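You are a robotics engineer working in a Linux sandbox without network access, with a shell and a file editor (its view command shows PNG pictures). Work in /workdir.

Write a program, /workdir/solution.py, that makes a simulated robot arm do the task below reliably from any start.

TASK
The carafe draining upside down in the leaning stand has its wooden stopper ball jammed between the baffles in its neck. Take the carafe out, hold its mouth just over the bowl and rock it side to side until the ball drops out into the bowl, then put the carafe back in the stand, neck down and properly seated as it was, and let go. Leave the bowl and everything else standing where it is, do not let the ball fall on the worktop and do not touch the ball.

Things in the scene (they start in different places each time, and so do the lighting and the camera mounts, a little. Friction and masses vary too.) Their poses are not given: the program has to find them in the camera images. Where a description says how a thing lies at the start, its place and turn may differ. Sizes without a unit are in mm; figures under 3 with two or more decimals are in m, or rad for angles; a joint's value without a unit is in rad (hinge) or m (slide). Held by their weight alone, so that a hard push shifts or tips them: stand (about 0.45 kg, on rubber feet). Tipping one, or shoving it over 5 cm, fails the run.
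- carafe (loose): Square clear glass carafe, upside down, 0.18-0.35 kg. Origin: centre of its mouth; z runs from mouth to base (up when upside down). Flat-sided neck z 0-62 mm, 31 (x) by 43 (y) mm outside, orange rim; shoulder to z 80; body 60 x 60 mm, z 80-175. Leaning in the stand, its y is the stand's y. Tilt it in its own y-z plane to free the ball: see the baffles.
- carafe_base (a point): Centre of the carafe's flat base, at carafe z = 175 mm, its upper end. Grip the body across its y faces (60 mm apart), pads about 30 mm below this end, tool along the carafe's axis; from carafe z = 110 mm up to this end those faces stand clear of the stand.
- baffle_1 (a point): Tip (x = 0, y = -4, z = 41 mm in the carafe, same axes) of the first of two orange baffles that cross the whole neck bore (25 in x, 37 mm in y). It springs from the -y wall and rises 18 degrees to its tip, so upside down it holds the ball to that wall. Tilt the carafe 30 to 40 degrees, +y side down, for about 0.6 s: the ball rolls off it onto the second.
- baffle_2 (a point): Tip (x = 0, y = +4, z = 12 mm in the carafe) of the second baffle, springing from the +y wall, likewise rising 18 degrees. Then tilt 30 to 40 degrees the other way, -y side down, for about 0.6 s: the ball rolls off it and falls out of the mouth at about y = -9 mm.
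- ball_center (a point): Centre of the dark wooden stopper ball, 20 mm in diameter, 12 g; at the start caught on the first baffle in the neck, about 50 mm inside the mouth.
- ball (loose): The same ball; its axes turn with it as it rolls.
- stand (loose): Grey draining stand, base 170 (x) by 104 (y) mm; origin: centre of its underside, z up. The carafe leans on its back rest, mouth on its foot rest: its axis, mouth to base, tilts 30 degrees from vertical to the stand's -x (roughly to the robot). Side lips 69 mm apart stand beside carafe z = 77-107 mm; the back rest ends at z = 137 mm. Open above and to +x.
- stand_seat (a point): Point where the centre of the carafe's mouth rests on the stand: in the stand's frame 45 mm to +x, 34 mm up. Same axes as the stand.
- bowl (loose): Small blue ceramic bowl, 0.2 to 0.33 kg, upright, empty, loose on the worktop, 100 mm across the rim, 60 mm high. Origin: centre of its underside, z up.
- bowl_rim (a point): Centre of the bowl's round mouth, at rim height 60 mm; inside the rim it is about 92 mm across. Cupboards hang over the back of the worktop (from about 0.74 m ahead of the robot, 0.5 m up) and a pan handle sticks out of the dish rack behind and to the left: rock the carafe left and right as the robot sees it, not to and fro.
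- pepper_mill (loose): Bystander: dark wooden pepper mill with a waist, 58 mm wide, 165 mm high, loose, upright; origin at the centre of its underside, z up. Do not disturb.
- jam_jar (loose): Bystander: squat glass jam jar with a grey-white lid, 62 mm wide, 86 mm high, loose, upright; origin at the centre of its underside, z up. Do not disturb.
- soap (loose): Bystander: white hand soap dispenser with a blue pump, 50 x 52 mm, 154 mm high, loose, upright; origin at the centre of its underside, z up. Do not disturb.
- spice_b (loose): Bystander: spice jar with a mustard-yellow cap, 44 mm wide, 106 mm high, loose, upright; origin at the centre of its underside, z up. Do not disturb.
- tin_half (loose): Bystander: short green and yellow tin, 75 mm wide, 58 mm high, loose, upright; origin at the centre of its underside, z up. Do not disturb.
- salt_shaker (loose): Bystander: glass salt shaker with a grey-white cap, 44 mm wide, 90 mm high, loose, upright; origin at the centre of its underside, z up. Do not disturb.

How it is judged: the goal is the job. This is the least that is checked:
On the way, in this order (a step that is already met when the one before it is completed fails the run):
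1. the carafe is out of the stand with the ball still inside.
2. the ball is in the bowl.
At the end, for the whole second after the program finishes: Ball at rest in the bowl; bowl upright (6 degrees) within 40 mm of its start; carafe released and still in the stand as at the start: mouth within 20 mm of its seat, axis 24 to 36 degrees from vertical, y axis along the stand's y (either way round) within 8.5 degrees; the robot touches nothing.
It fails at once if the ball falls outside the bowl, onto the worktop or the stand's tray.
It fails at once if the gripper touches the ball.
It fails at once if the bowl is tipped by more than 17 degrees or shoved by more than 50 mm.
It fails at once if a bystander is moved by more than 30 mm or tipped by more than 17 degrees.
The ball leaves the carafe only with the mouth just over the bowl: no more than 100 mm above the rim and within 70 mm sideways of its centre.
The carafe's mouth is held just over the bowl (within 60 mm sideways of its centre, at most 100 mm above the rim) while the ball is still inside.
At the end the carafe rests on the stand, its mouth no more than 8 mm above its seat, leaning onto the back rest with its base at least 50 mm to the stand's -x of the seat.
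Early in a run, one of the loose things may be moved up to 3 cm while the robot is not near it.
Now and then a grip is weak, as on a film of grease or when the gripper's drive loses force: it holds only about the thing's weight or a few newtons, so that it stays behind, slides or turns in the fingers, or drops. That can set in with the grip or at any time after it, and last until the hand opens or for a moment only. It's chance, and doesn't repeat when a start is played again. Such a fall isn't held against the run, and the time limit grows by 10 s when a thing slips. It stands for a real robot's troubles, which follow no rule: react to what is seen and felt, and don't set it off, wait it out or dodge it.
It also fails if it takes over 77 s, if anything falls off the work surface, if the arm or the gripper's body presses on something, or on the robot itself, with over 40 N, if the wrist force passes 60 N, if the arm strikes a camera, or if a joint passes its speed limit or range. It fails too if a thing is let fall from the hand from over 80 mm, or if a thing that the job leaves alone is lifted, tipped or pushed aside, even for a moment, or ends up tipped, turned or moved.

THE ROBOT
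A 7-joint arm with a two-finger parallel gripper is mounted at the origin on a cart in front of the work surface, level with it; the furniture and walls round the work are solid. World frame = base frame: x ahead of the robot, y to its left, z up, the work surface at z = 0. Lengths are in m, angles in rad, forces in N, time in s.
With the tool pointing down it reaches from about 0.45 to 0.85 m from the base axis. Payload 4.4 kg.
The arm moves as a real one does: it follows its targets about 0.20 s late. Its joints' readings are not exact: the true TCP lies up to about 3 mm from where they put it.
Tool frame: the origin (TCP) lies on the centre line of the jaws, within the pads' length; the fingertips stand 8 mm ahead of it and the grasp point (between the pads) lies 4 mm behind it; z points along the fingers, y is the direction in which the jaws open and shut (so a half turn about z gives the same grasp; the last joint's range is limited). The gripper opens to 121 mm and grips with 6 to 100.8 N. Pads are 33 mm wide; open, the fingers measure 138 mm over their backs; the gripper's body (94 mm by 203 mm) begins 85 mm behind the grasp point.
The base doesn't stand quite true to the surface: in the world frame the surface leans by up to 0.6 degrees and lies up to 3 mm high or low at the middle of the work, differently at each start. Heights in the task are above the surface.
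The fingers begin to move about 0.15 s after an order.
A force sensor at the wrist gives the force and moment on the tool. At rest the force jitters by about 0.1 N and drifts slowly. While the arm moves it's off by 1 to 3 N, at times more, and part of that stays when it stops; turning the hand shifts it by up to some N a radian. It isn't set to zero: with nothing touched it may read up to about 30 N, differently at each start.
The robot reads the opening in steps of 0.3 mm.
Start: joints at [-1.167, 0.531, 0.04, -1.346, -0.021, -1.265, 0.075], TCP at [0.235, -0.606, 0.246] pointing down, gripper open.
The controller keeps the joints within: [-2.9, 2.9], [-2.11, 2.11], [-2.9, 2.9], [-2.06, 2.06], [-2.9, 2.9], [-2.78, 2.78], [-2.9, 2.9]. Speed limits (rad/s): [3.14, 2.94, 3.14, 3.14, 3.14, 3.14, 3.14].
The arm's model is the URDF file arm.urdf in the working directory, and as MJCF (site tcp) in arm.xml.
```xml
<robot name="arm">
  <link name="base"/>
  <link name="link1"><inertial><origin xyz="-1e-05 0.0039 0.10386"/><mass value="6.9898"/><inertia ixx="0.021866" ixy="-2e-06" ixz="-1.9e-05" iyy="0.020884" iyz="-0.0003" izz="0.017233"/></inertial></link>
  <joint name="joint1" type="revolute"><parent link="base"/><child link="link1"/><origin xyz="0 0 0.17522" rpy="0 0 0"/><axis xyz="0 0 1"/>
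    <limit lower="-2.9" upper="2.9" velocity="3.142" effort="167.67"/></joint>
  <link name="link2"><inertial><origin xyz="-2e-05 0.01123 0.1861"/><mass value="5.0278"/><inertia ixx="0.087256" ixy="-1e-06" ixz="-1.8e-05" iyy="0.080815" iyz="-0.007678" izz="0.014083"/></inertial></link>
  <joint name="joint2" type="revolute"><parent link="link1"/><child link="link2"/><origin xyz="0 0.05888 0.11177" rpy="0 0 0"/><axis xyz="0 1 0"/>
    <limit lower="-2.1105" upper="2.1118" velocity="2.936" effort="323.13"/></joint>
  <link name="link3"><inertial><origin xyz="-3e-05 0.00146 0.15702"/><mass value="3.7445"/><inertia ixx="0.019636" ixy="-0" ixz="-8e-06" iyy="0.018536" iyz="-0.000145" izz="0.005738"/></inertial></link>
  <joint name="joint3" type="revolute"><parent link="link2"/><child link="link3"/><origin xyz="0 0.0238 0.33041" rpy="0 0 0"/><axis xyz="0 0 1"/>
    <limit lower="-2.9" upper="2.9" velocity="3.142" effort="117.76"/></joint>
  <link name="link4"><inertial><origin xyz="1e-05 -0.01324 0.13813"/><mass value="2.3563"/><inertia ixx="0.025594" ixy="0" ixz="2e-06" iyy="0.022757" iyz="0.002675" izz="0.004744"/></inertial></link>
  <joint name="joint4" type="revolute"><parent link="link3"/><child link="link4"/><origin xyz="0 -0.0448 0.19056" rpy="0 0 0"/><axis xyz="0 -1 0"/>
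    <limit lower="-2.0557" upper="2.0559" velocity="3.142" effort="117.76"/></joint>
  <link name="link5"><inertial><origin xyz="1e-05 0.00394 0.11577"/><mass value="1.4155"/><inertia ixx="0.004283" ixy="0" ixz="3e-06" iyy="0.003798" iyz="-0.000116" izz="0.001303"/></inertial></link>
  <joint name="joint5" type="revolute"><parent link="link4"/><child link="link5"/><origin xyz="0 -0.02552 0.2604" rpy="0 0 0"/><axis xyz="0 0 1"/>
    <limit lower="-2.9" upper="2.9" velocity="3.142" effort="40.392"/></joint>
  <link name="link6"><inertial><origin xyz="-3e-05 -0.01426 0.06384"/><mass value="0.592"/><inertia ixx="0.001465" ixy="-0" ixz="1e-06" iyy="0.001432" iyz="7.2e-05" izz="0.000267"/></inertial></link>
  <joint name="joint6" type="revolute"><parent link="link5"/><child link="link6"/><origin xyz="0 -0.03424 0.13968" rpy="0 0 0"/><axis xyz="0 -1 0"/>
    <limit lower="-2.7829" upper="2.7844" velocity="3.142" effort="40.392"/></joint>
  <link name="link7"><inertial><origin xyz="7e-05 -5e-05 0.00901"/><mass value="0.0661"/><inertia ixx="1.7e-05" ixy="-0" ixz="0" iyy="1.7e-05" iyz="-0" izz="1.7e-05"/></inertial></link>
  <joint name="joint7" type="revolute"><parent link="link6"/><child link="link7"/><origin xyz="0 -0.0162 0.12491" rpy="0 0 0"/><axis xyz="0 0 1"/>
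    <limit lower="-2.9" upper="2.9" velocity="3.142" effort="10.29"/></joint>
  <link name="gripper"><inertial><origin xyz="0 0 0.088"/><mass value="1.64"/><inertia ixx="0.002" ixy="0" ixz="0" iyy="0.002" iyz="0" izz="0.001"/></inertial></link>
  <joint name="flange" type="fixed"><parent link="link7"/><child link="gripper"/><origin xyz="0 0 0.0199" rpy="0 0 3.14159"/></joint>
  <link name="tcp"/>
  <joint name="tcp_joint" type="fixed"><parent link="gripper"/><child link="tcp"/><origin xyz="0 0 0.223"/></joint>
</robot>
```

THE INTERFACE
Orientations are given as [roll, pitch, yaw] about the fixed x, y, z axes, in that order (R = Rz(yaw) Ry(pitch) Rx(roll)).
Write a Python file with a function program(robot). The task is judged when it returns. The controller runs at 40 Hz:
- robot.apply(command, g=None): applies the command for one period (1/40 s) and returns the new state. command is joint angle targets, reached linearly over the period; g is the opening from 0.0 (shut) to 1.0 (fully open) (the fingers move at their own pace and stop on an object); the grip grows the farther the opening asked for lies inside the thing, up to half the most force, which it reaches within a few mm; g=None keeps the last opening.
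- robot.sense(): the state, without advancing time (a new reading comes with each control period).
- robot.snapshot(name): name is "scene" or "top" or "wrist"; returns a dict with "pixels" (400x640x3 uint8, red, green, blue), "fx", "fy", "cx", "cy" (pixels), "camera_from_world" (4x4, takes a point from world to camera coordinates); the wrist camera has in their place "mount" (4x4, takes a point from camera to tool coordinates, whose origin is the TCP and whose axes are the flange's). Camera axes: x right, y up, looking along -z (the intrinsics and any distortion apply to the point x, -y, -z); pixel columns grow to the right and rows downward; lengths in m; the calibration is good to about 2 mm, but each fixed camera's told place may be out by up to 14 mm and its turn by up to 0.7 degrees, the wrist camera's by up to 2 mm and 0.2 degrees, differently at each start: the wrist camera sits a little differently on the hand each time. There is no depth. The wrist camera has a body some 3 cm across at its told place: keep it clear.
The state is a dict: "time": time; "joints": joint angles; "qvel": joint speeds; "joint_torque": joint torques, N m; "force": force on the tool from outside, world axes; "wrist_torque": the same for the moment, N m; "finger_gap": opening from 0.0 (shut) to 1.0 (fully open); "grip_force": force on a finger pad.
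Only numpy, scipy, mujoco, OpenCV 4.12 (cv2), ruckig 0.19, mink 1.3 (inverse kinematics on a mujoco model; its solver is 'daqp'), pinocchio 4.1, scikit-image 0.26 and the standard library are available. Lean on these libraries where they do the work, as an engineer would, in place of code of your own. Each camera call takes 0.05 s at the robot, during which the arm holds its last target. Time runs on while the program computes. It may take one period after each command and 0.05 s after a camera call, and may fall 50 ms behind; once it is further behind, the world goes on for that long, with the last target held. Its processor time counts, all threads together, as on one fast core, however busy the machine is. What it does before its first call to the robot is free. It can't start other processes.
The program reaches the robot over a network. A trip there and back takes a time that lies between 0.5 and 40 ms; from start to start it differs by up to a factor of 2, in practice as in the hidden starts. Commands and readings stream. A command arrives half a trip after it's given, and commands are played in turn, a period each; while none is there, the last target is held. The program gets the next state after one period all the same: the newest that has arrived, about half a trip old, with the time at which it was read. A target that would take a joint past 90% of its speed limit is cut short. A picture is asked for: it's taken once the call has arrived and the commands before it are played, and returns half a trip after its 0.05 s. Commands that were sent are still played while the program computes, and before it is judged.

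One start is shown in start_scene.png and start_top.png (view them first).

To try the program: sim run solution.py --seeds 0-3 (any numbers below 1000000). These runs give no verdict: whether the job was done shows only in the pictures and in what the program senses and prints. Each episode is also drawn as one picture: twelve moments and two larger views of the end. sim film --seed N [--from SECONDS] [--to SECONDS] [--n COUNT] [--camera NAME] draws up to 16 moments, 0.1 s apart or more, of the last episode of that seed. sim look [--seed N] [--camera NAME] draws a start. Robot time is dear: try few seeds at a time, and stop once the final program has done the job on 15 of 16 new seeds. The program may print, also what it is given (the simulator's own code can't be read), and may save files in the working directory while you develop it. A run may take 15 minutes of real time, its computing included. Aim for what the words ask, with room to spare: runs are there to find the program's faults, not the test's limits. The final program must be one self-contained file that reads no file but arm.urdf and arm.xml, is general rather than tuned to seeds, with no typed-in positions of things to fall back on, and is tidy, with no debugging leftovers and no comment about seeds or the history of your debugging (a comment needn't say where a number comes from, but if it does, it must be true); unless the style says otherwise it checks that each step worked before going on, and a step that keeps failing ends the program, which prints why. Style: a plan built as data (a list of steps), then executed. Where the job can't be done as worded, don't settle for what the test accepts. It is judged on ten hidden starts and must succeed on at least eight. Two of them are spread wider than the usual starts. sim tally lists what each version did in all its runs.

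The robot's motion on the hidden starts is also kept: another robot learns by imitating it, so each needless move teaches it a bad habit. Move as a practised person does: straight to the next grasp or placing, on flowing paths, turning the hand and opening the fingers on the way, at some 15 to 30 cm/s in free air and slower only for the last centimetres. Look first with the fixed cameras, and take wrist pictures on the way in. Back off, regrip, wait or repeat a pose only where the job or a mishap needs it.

```bash
cd /workdir; ls -la; cat arm.xml; sim --help; nproc
```

View /workdir/start_scene.png

View /workdir/start_top.png

```text
total 764
drwxr-xr-x  3 agent agent   4096 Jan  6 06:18 .
drwxr-xr-x 23 root  root    4096 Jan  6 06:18 ..
-rw-r--r--  1 agent agent   3484 Jan  1  1970 arm.urdf
-rw-r--r--  1 agent agent   2417 Jan  1  1970 arm.xml
drwxr-xr-x  2 agent agent   4096 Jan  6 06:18 pics
-rw-r--r--  1 agent agent 383361 Jan  1  1970 start_scene.png
-rw-r--r--  1 agent agent 373814 Jan  1  1970 start_top.png
<mujoco model="arm">
  <compiler angle="radian" eulerseq="XYZ"/>
  <worldbody>
    <body name="link1" pos="0 0 0.17522" euler="0 0 0">
      <joint name="joint1" axis="0 0 1" range="-2.9 2.9" armature="4.79"/>
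      <inertial pos="-1e-05 0.0039 0.10386" mass="6.9898" fullinertia="0.021866 0.020884 0.017233 -2e-06 -1.9e-05 -0.0003"/>
      <body name="link2" pos="0 0.05888 0.11177" euler="0 0 0">
        <joint name="joint2" axis="0 1 0" range="-2.1105 2.1118" armature="12.2"/>
        <inertial pos="-2e-05 0.01123 0.1861" mass="5.0278" fullinertia="0.087256 0.080815 0.014083 -1e-06 -1.8e-05 -0.007678"/>
        <body name="link3" pos="0 0.0238 0.33041" euler="0 0 0">
          <joint name="joint3" axis="0 0 1" range="-2.9 2.9" armature="2.65"/>
          <inertial pos="-3e-05 0.00146 0.15702" mass="3.7445" fullinertia="0.019636 0.018536 0.005738 -0 -8e-06 -0.000145"/>
          <body name="link4" pos="0 -0.0448 0.19056" euler="0 0 0">
            <joint name="joint4" axis="0 -1 0" range="-2.0557 2.0559" armature="1.63"/>
            <inertial pos="1e-05 -0.01324 0.13813" mass="2.3563" fullinertia="0.025594 0.022757 0.004744 0 2e-06 0.002675"/>
            <body name="link5" pos="0 -0.02552 0.2604" euler="0 0 0">
              <joint name="joint5" axis="0 0 1" range="-2.9 2.9" armature="0.284"/>
              <inertial pos="1e-05 0.00394 0.11577" mass="1.4155" fullinertia="0.004283 0.003798 0.001303 0 3e-06 -0.000116"/>
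              <body name="link6" pos="0 -0.03424 0.13968" euler="0 0 0">
                <joint name="joint6" axis="0 -1 0" range="-2.7829 2.7844" armature="0.27"/>
                <inertial pos="-3e-05 -0.01426 0.06384" mass="0.592" fullinertia="0.001465 0.001432 0.000267 -0 1e-06 7.2e-05"/>
                <body name="link7" pos="0 -0.0162 0.12491" euler="0 0 0">
                  <joint name="joint7" axis="0 0 1" range="-2.9 2.9" armature="0.0303"/>
                  <inertial pos="7e-05 -5e-05 0.00901" mass="0.0661" fullinertia="1.7e-05 1.7e-05 1.7e-05 -0 0 -0"/>
                  <body name="gripper" pos="0 0 0.0199" euler="0 0 3.14159">
                    <inertial pos="0 0 0.088" mass="1.64" diaginertia="0.002 0.002 0.001"/>
                    <site name="tcp" pos="0 0 0.223"/>
                  </body>
                </body>
              </body>
            </body>
          </body>
        </body>
      </body>
    </body>
  </worldbody>
</mujoco>usage: sim [-h] {run,look,film,tally} ...

positional arguments:
  {run,look,film,tally}

options:
  -h, --help            show this help message and exit
4
```

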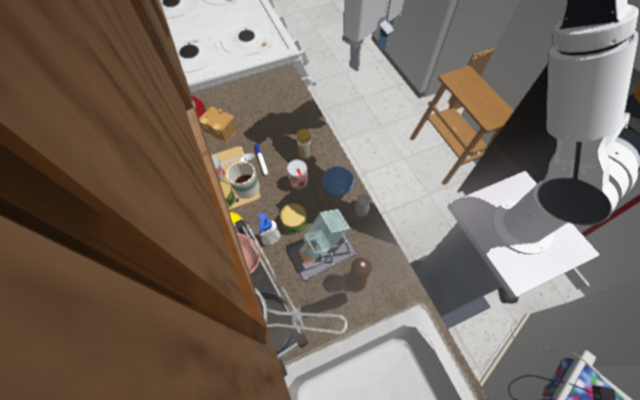

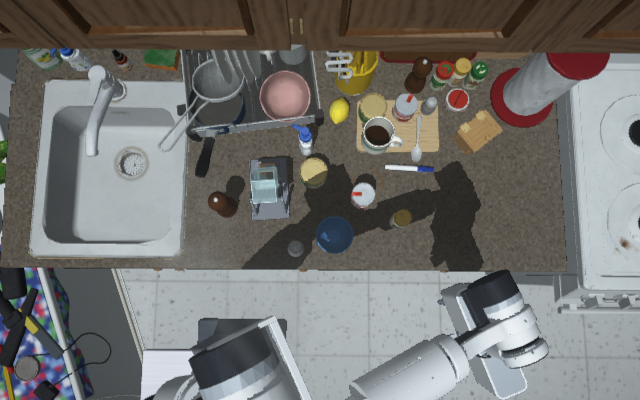

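```bash
cd /workdir; sim run --help; sim look --help; sim film --help; sim tally --help; ls pics; python3 -c "import cv2,mujoco,scipy;print(cv2.__version__,mujoco.__version__,scipy.__version__)"; python3 -c "import matplotlib; print('mpl')"
```

```text
usage: sim run [-h] [--seeds SEEDS] [--film] program

positional arguments:
  program

options:
  -h, --help     show this help message and exit
  --seeds SEEDS
  --film
usage: sim look [-h] [--seed SEED] [--camera CAMERA]

options:
  -h, --help       show this help message and exit
  --seed SEED
  --camera CAMERA
usage: sim film [-h] [--seed SEED] [--from START] [--to STOP] [--n N]
                [--camera CAMERA]

options:
  -h, --help       show this help message and exit
  --seed SEED
  --from START
  --to STOP
  --n N
  --camera CAMERA
usage: sim tally [-h] [program]

positional arguments:
  program

options:
  -h, --help  show this help message and exit
4.12.0 3.10.0 1.16.1
Traceback (most recent call last):
  File "<string>", line 1, in <module>
    import matplotlib; print('mpl')
    ^^^^^^^^^^^^^^^^^
ModuleNotFoundError: No module named 'matplotlib'
```

```bash
cd /workdir; mkdir -p dev data; cat > dev/cap0.py <<'E'
import numpy as np, pickle, time, os
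def program(robot):
    s=robot.sense(); print(s)
    out={'state':s}
    for n in ['top','scene','wrist']:
        out[n]=robot.snapshot(n)
        print(n,{k:v for k,v in out[n].items() if k!='pixels'})
    k=len([f for f in os.listdir('data') if f.startswith('s0_')])
    pickle.dump(out,open('data/s0_%d_%d.pkl'%(k,int(s['force'][0]*1000)),'wb'))
E
time sim run dev/cap0.py --seeds 0-1; ls data pics
```

```text
seed 0: ran (1.49 s)
  peaks (forces smoothed over 0.04 s; joint_speed as a share of its limit): {'wrist_N': 0.03, 'joint_speed': 0.0}
  printed:
    {'time': 0.0, 'joints': array([-1.16670191,  0.53187684,  0.04037866, -1.34648451, -0.0212723 ,
           -1.26502604,  0.07541066]), 'qvel': array([-1.09990350e-03, -6.01919054e-04, -1.09513235e-03, -5.11264970e-04,
            7.89610406e-04,  1.72292056e-03, -3.73478903e-05]), 'joint_torque': array([-1.37176357e-01, -4.61204948e+01, -2.17953909e+00,  1.68034137e+01,
           -1.04113931e+00,  7.22505703e-03,  1.02219107e-02]), 'force': array([  3.80535837,   7.24488185, -12.13077406]), 'wrist_torque': array([ 0.23409792, -0.0138837 ,  0.06361131]), 'grip_force': 0.0, 'finger_gap': 1.000462351387054}
    top {'fx': 520.6883443945989, 'fy': 520.6883443945989, 'cx': 314.6593823884877, 'cy': 195.21757214731787, 'camera_from_world': array([[-0.00306148, -0.99998699, -0.00407968, -0.25800466],
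           [ 0.98923292, -0.00362545,  0.1463048 , -0.5893928 ],
           [-0.14631768, -0.00358785,  0.98923115, -1.36486955],
           [ 0.        ,  0.        ,  0.        ,  1.        ]])}
    scene {'fx': 320.216601432136, 'fy': 320.216601432136, 'cx': 320.58402133465665, 'cy': 201.13771746858683, 'camera_from_world': array([[-9.25242969e-01,  3.79374345e-01, -7.45288688e-04,
             6.04871228e-01],
           [-3.30684843e-01, -8.05529872e-01,  4.91700275e-01,
            -1.22147166e-01],
           [ 1.85938117e-01,  4.55188677e-01,  8.70764196e-01,
            -9.62401322e-01],
           [ 0.00000000e+00,  0.00000000e+00,  0.00000000e+00,
             1.00000000e+00]])}
    wrist {'fx': 336.3341745450191, 'fy': 336.3341745450191, 'cx': 318.99792987873354, 'cy': 193.11374257038753, 'mount': array([[ 9.93666473e-04,  9.77616958e-01,  2.10390343e-01,
             7.01116879e-02],
           [ 9.99999387e-01, -1.07423778e-03,  2.68677753e-04,
            -2.20081620e-02],
           [ 4.88673182e-04,  2.10389947e-01, -9.77617426e-01,
            -2.03618663e-01],
           [ 0.00000000e+00,  0.00000000e+00,  0.00000000e+00,
             1.00000000e+00]])}
seed 1: ran (1.5 s)
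  peaks (forces smoothed over 0.04 s; joint_speed as a share of its limit): {'wrist_N': 0.04, 'joint_speed': 0.0}
  printed:
    {'time': 0.0, 'joints': array([-1.16670857,  0.53188465,  0.04036338, -1.34649119, -0.02127677,
           -1.2650054 ,  0.07539689]), 'qvel': array([-8.26304768e-04, -2.73981915e-05,  9.74663462e-04,  5.94627329e-04,
            9.05195364e-04,  1.60923905e-03,  5.34973338e-04]), 'joint_torque': array([ 3.38821517e-01, -4.62069354e+01, -1.99443424e+00,  1.67948331e+01,
           -9.90008017e-01,  8.89373010e-04,  1.02215812e-02]), 'force': array([ 1.05981522, -6.95596542, -3.12941183]), 'wrist_torque': array([ 0.01911013, -0.00771117,  0.01018617]), 'grip_force': 0.0, 'finger_gap': 1.000462351387054}
    top {'fx': 520.6883443945989, 'fy': 520.6883443945989, 'cx': 314.6593823884877, 'cy': 195.21757214731787, 'camera_from_world': array([[-1.88918157e-02, -9.99821502e-01, -2.49915698e-04,
            -2.56281654e-01],
           [ 9.93230316e-01, -1.87959272e-02,  1.14630942e-01,
            -5.49456594e-01],
           [-1.14615178e-01,  1.91736278e-03,  9.93408116e-01,
            -1.36921636e+00],
           [ 0.00000000e+00,  0.00000000e+00,  0.00000000e+00,
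             1.00000000e+00]])}
    scene {'fx': 320.216601432136, 'fy': 320.216601432136, 'cx': 320.58402133465665, 'cy': 201.13771746858683, 'camera_from_world': array([[-0.95093754,  0.30930783,  0.00681604,  0.64122379],
           [-0.26872822, -0.83669529,  0.4772066 , -0.11433137],
           [ 0.15330669,  0.451962  ,  0.8787647 , -0.95230922],
           [ 0.        ,  0.        ,  0.        ,  1.        ]])}
    wrist {'fx': 336.3341745450191, 'fy': 336.3341745450191, 'cx': 318.99792987873354, 'cy': 193.11374257038753, 'mount': array([[ 9.93666473e-04,  9.77616958e-01,  2.10390343e-01,
             7.01114836e-02],
           [ 9.99999387e-01, -1.07423778e-03,  2.68677753e-04,
            -2.20070167e-02],
           [ 4.88673182e-04,  2.10389947e-01, -9.77617426e-01,
            -2.03620969e-01],
           [ 0.00000000e+00,  0.00000000e+00,  0.00000000e+00,
             1.00000000e+00]])}
2 run
data:
s0_0_3805.pkl
s0_1_1059.pkl

pics:

real	0m19.702s
user	0m0.051s
sys	0m0.028s
```

```bash
cd /workdir; for s in 1 2 3 4 5 6 7 8; do sim look --seed $s --camera top; done; sim look --seed 0 --camera wrist;  sim look --seed 0 --camera foo; ls -la pics
```

```text
picture: /workdir/pics/look_1.png
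picture: /workdir/pics/look_2.png
picture: /workdir/pics/look_3.png
picture: /workdir/pics/look_4.png
picture: /workdir/pics/look_5.png
picture: /workdir/pics/look_6.png
picture: /workdir/pics/look_7.png
picture: /workdir/pics/look_8.png
picture: /workdir/pics/look_9.png
total 3308
drwxr-xr-x 2 agent agent   4096 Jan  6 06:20 .
drwxr-xr-x 5 agent agent   4096 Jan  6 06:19 ..
-rw-r--r-- 1 agent agent 379533 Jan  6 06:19 look_1.png
-rw-r--r-- 1 agent agent 386730 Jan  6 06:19 look_2.png
-rw-r--r-- 1 agent agent 382203 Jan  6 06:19 look_3.png
-rw-r--r-- 1 agent agent 383945 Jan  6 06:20 look_4.png
-rw-r--r-- 1 agent agent 386622 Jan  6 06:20 look_5.png
-rw-r--r-- 1 agent agent 370927 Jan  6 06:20 look_6.png
-rw-r--r-- 1 agent agent 378105 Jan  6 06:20 look_7.png
-rw-r--r-- 1 agent agent 387889 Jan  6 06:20 look_8.png
-rw-r--r-- 1 agent agent 305343 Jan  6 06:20 look_9.png
refused: cameras: scene, top, wrist
```

```bash
cd /workdir; python3 -c "
import cv2,numpy as np
ims=[cv2.resize(cv2.imread(f'pics/look_{i}.png')[90:290,170:470],None,fx=2,fy=2,interpolation=cv2.INTER_CUBIC) for i in range(1,9)]
ims.append(cv2.resize(cv2.imread('start_top.png')[90:290,170:470],None,fx=2,fy=2,interpolation=cv2.INTER_CUBIC))
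cv2.imwrite('dev/m.png',np.vstack([np.hstack(ims[i:i+3]) for i in (0,3,6)]))
a=cv2.resize(cv2.imread('start_top.png')[130:270,200:380],None,fx=5,fy=5,interpolation=cv2.INTER_CUBIC)
b=cv2.resize(cv2.imread('start_scene.png')[155:295,230:410],None,fx=5,fy=5,interpolation=cv2.INTER_CUBIC)
cv2.imwrite('dev/z.png',np.hstack([a,b]))
"
```

View /workdir/dev/m.png

View /workdir/dev/z.png

View /workdir/pics/look_9.png

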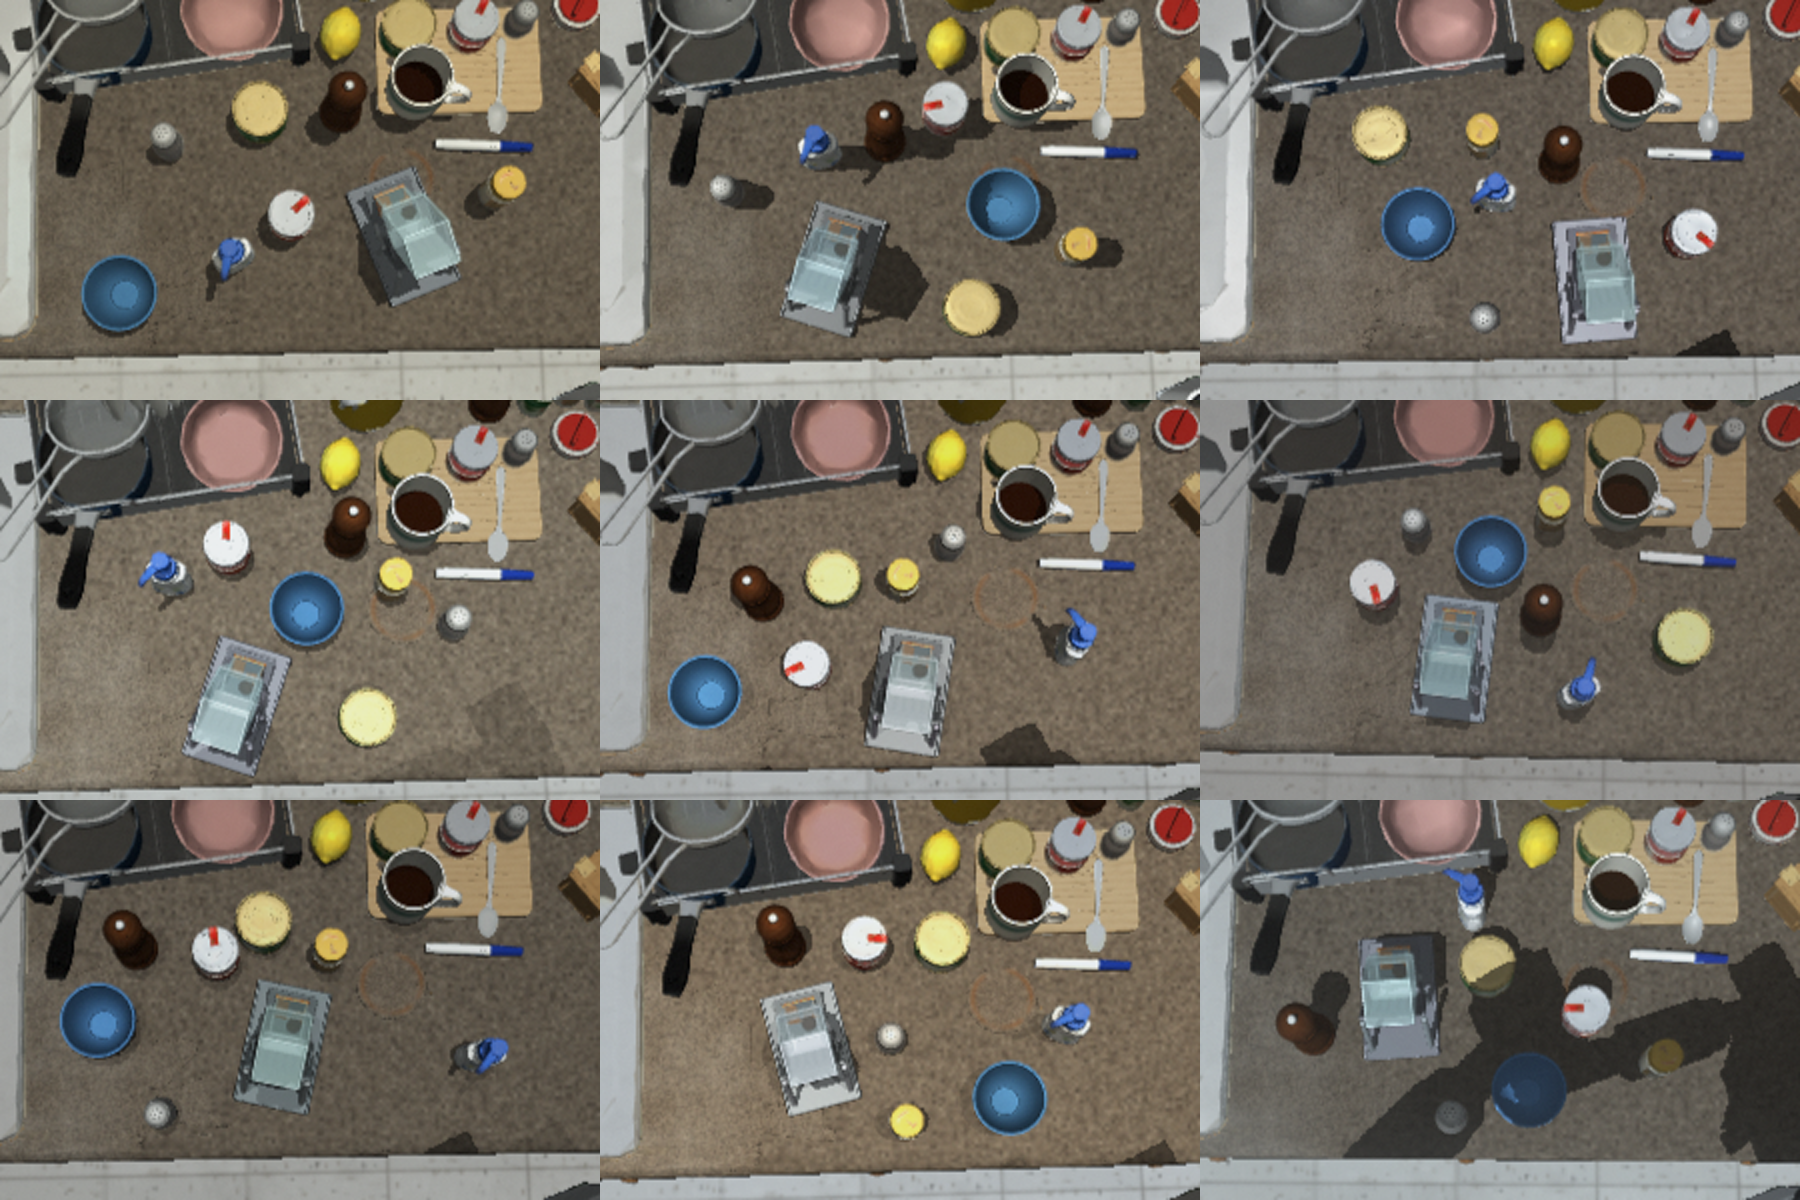

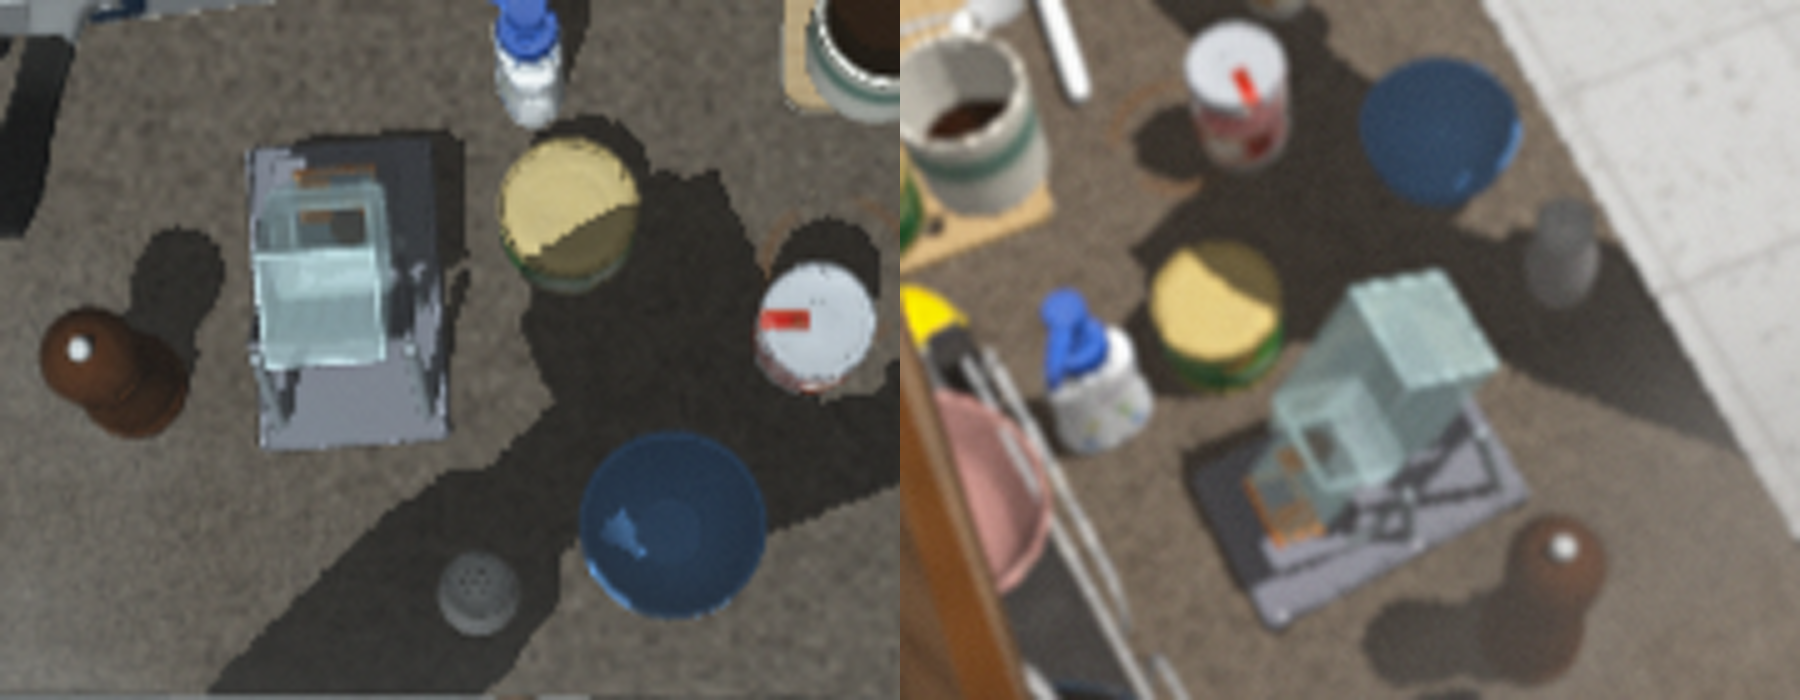

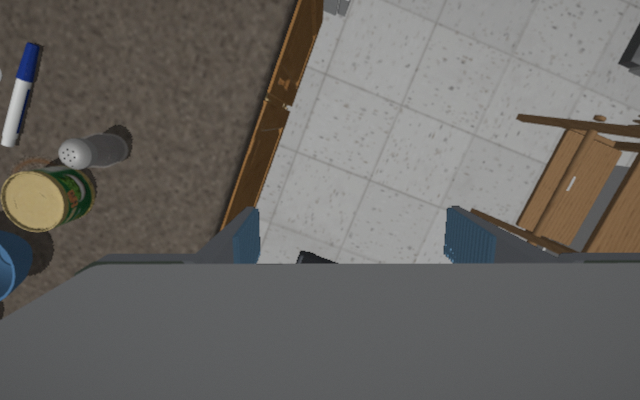

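```bash
cd /workdir; cat > dev/g.py <<'E'
import numpy as np,pickle,glob,cv2,mujoco
np.set_printoptions(precision=3,suppress=True)
for f in sorted(glob.glob('data/s0_*')):
    d=pickle.load(open(f,'rb'))
    for n in ['top','scene']:
        T=np.linalg.inv(d[n]['camera_from_world']);print(n,T[:3,3])
    c=d['top'];T=np.linalg.inv(c['camera_from_world'])
    def bp(u,v,z):
        r=T[:3,:3]@np.array([(u-c['cx'])/c['fx'],-(v-c['cy'])/c['fy'],-1]);return T[:3,3]+r*(z-T[2,3])/r[2]
    for p in [(270,190,0),(372,208,0),(289,242,0),(230,237,.06),(316,166,.06),(205,175,.15),(300,268,0),(300,130,.1)]: print(p,bp(*p))
    cv2.imwrite('dev/'+f[5:9]+'.png',np.vstack([np.hstack([d['top']['pixels'],d['scene']['pixels']])])[:,:,::-1])
m=mujoco.MjModel.from_xml_path('arm.xml');D=mujoco.MjData(m)
D.qpos[:]=d['state']['joints'];mujoco.mj_forward(m,D);print(D.site_xpos,D.site_xmat.reshape(3,3),D.xpos)
E
python3 dev/g.py; python3 -c "
import cv2,numpy as np
cv2.imwrite('dev/m.png',np.vstack([cv2.imread('dev/s0_0.png'),cv2.imread('dev/s0_1.png')]))"
```

View /workdir/dev/m.png

```text
top [ 0.383 -0.265  1.435]
scene [0.698 0.11  0.899]
(270, 190, 0) [ 0.61  -0.135  0.   ]
(372, 208, 0) [ 0.558 -0.419  0.   ]
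(289, 242, 0) [ 0.465 -0.189  0.   ]
(230, 237, 0.06) [ 0.475 -0.036  0.06 ]
(316, 166, 0.06) [ 0.665 -0.264  0.06 ]
(205, 175, 0.15) [0.625 0.015 0.15 ]
(300, 268, 0) [ 0.394 -0.219  0.   ]
(300, 130, 0.1) [ 0.754 -0.222  0.1  ]
top [ 0.384 -0.264  1.423]
scene [0.725 0.136 0.887]
(270, 190, 0) [ 0.565 -0.144  0.   ]
(372, 208, 0) [ 0.51  -0.423  0.   ]
(289, 242, 0) [ 0.421 -0.194  0.   ]
(230, 237, 0.06) [ 0.436 -0.043  0.06 ]
(316, 166, 0.06) [ 0.619 -0.272  0.06 ]
(205, 175, 0.15) [0.586 0.004 0.15 ]
(300, 268, 0) [ 0.351 -0.223  0.   ]
(300, 130, 0.1) [ 0.708 -0.232  0.1  ]
[[ 0.235 -0.606  0.246]] [[ 0.362 -0.932 -0.   ]
 [-0.932 -0.362  0.001]
 [-0.001 -0.    -1.   ]] [[ 0.     0.     0.   ]
 [ 0.     0.     0.175]
 [ 0.054  0.023  0.287]
 [ 0.142 -0.122  0.572]
 [ 0.139 -0.229  0.735]
 [ 0.223 -0.464  0.656]
 [ 0.25  -0.599  0.614]
 [ 0.235 -0.606  0.489]
 [ 0.235 -0.606  0.469]]
```

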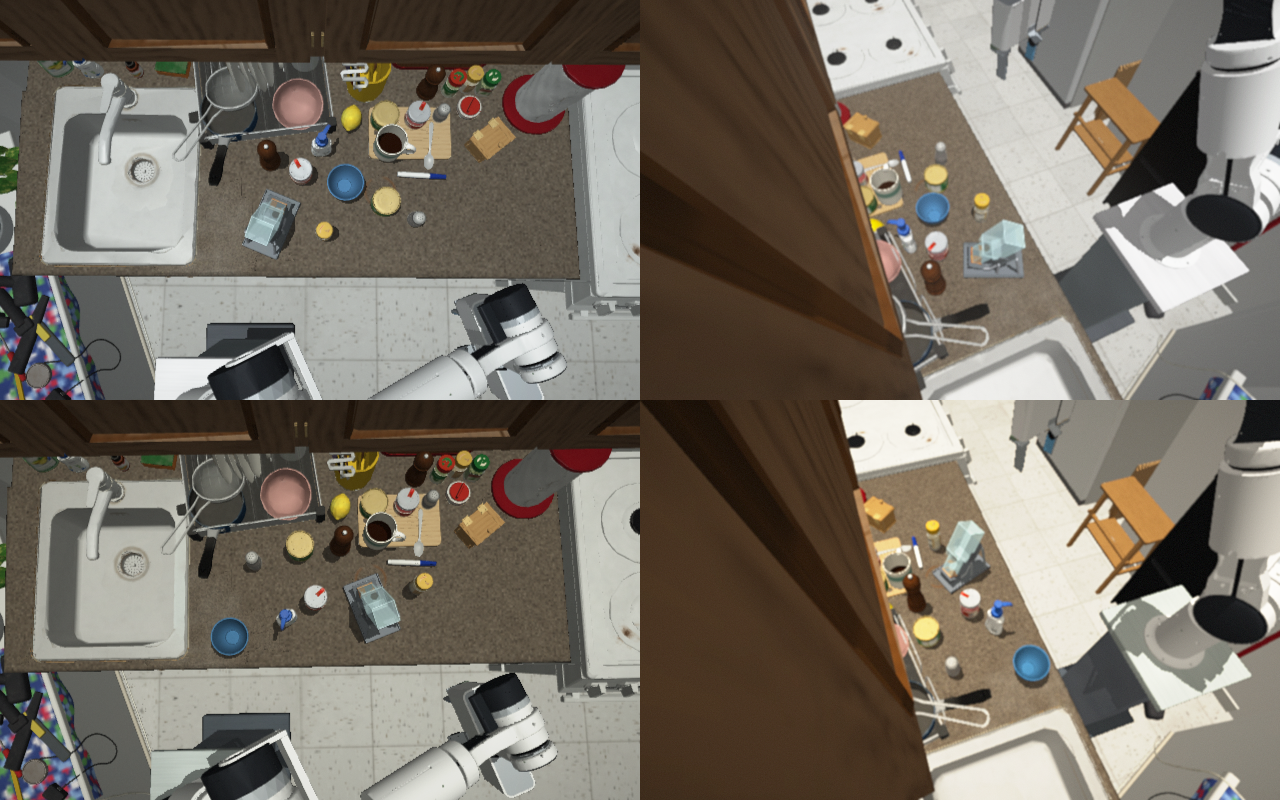

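```bash
cd /workdir; cat > dev/reach.py <<'E'
import numpy as np,mujoco
from scipy.optimize import least_squares
from scipy.spatial.transform import Rotation as Ro
np.set_printoptions(precision=2,suppress=True)
m=mujoco.MjModel.from_xml_path('arm.xml');D=mujoco.MjData(m)
lim=np.array([2.9,2.11,2.9,2.055,2.9,2.78,2.9])
def fk(q):
    D.qpos[:]=q;mujoco.mj_kinematics(m,D);return D.site_xpos[0].copy(),D.site_xmat[0].reshape(3,3).copy()
rng=np.random.default_rng(0)
for (x,y,yaw) in [(.51,-.14,-20),(.51,-.42,22),(.46,-.19,-18),(.6,-.135,0),(.48,-.3,0)]:
  for lean in [30,20,15,10,5,0,-5]:
    Rs=Ro.from_euler('z',yaw,degrees=True)
    p=np.array([x,y,0])+Rs.apply([.045-.145*.5,0,.034+.145*.866])
    R=(Rs*Ro.from_euler('y',-lean,degrees=True)*Ro.from_euler('x',180,degrees=True)).as_matrix()
    p=p+R[:,2]*.004
    def f(q):
        a,b=fk(q);return np.r_[a-p,.3*Ro.from_matrix(b@R.T).as_rotvec()]
    best=None
    for k in range(12):
        q0=np.array([-.4,.3,0,-1.9,0,-.6,0]) if k==0 else rng.uniform(-1,1,7)*lim*.9
        r=least_squares(f,q0,bounds=(-lim,lim),max_nfev=60)
        if best is None or r.cost<best.cost-1e-9:best=r
        if k==0:f0=np.sqrt(2*r.cost)
    print(x,y,yaw,lean,'err0 %.3f best %.3f'%(f0,np.sqrt(2*best.cost)),best.x)
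E
python3 dev/reach.py
```

```text
0.51 -0.14 -20 30 err0 0.024 best 0.009 [ 0.65  0.89  1.35  2.05 -1.8  -1.21 -1.2 ]
0.51 -0.14 -20 20 err0 0.036 best 0.002 [ 0.5   0.58  1.79  1.97 -2.19 -0.89 -0.94]
0.51 -0.14 -20 15 err0 0.018 best 0.000 [ 0.24  0.41  2.21  1.94 -2.56 -0.76 -0.64]
0.51 -0.14 -20 10 err0 0.001 best 0.000 [-0.19  0.27  0.03 -2.05 -0.07 -0.65  0.24]
0.51 -0.14 -20 5 err0 0.006 best 0.000 [ 2.17 -1.2  -1.11 -1.95 -1.13 -1.82  1.46]
0.51 -0.14 -20 0 err0 0.000 best 0.000 [0.12 1.71 0.52 1.92 1.24 2.6  1.58]
0.51 -0.14 -20 -5 err0 0.000 best 0.000 [-0.06  0.46 -0.18 -1.76  0.11 -1.02  0.05]
0.51 -0.42 22 30 err0 0.000 best 0.000 [-1.77  0.63  1.25 -1.9  -0.22 -0.74 -0.92]
0.51 -0.42 22 20 err0 0.000 best 0.000 [-1.17  0.5   0.47 -1.69  0.13 -0.86 -1.23]
0.51 -0.42 22 15 err0 0.000 best 0.000 [-1.33  0.51  0.77 -1.73 -0.16 -0.89 -0.94]
0.51 -0.42 22 10 err0 0.000 best 0.000 [-1.09  0.51  0.49 -1.65 -0.1  -0.95 -0.99]
0.51 -0.42 22 5 err0 0.000 best 0.000 [ 2.9  -1.75  0.75 -1.51  2.   -2.39 -1.85]
0.51 -0.42 22 0 err0 0.000 best 0.000 [ 2.84 -0.6  -0.53  1.52 -2.82 -1.12 -1.28]
0.51 -0.42 22 -5 err0 0.001 best 0.000 [ 2.06 -0.91  0.96  1.4   2.35 -1.31 -0.42]
0.46 -0.19 -18 30 err0 0.045 best 0.027 [ 0.44  0.85  1.34  2.05 -1.85 -1.34 -1.42]
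0.46 -0.19 -18 20 err0 0.020 best 0.000 [ 1.83 -0.74  1.27  2.02 -1.15  0.79 -2.27]
0.46 -0.19 -18 15 err0 0.031 best 0.000 [ 0.42  0.89  1.39  1.93 -2.01 -1.4  -1.26]
0.46 -0.19 -18 10 err0 0.001 best 0.000 [ 2.01 -0.61 -1.8  -1.88  2.36  1.06 -2.33]
0.46 -0.19 -18 5 err0 0.002 best 0.000 [-1.24  1.58 -1.04  2.05 -1.4   2.01 -1.99]
0.46 -0.19 -18 0 err0 0.003 best 0.000 [-2.9  -1.76  0.79 -1.95  1.45 -2.36 -1.36]
0.46 -0.19 -18 -5 err0 0.000 best 0.000 [-0.31  0.37 -0.   -1.88  0.   -0.98 -0.  ]
0.6 -0.135 0 30 err0 0.000 best 0.000 [-0.16  0.33 -0.12 -2.05  0.61 -0.3  -0.82]
0.6 -0.135 0 20 err0 0.013 best 0.000 [ 2.88 -0.32 -0.14  2.05  0.39  0.47  2.44]
0.6 -0.135 0 15 err0 0.003 best 0.000 [ 0.03  0.45 -0.32 -1.81  0.33 -0.66 -0.48]
0.6 -0.135 0 10 err0 0.000 best 0.000 [ 2.38 -0.64 -1.91 -1.81 -0.78 -1.04  0.73]
0.6 -0.135 0 5 err0 0.000 best 0.000 [-0.28  0.43  0.14 -1.76 -0.06 -0.86 -0.11]
0.6 -0.135 0 0 err0 0.000 best 0.000 [-0.27  0.48  0.15 -1.68 -0.08 -0.99 -0.09]
0.6 -0.135 0 -5 err0 0.000 best 0.000 [-2.47 -1.02  1.69 -1.84 -2.16  1.38  2.08]
0.48 -0.3 0 30 err0 0.000 best 0.000 [-0.69  0.31 -0.12 -2.05  0.84 -0.55 -1.47]
0.48 -0.3 0 20 err0 0.003 best 0.000 [-0.32  0.43 -0.48 -1.89  0.68 -0.7  -1.22]
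0.48 -0.3 0 15 err0 0.002 best 0.000 [-0.31  0.44 -0.42 -1.85  0.51 -0.74 -1.03]
0.48 -0.3 0 10 err0 0.004 best 0.000 [-2.68 -0.73  1.87 -2.    1.01 -1.01 -1.3 ]
0.48 -0.3 0 5 err0 0.001 best 0.000 [-1.23  0.34  0.9  -2.02 -0.31 -0.85 -0.17]
0.48 -0.3 0 0 err0 0.001 best 0.000 [ 2.88 -1.89  0.39 -1.96 -1.69  2.77  1.05]
0.48 -0.3 0 -5 err0 0.000 best 0.000 [-0.53  0.47  0.06 -1.72 -0.08 -1.04 -0.43]
```

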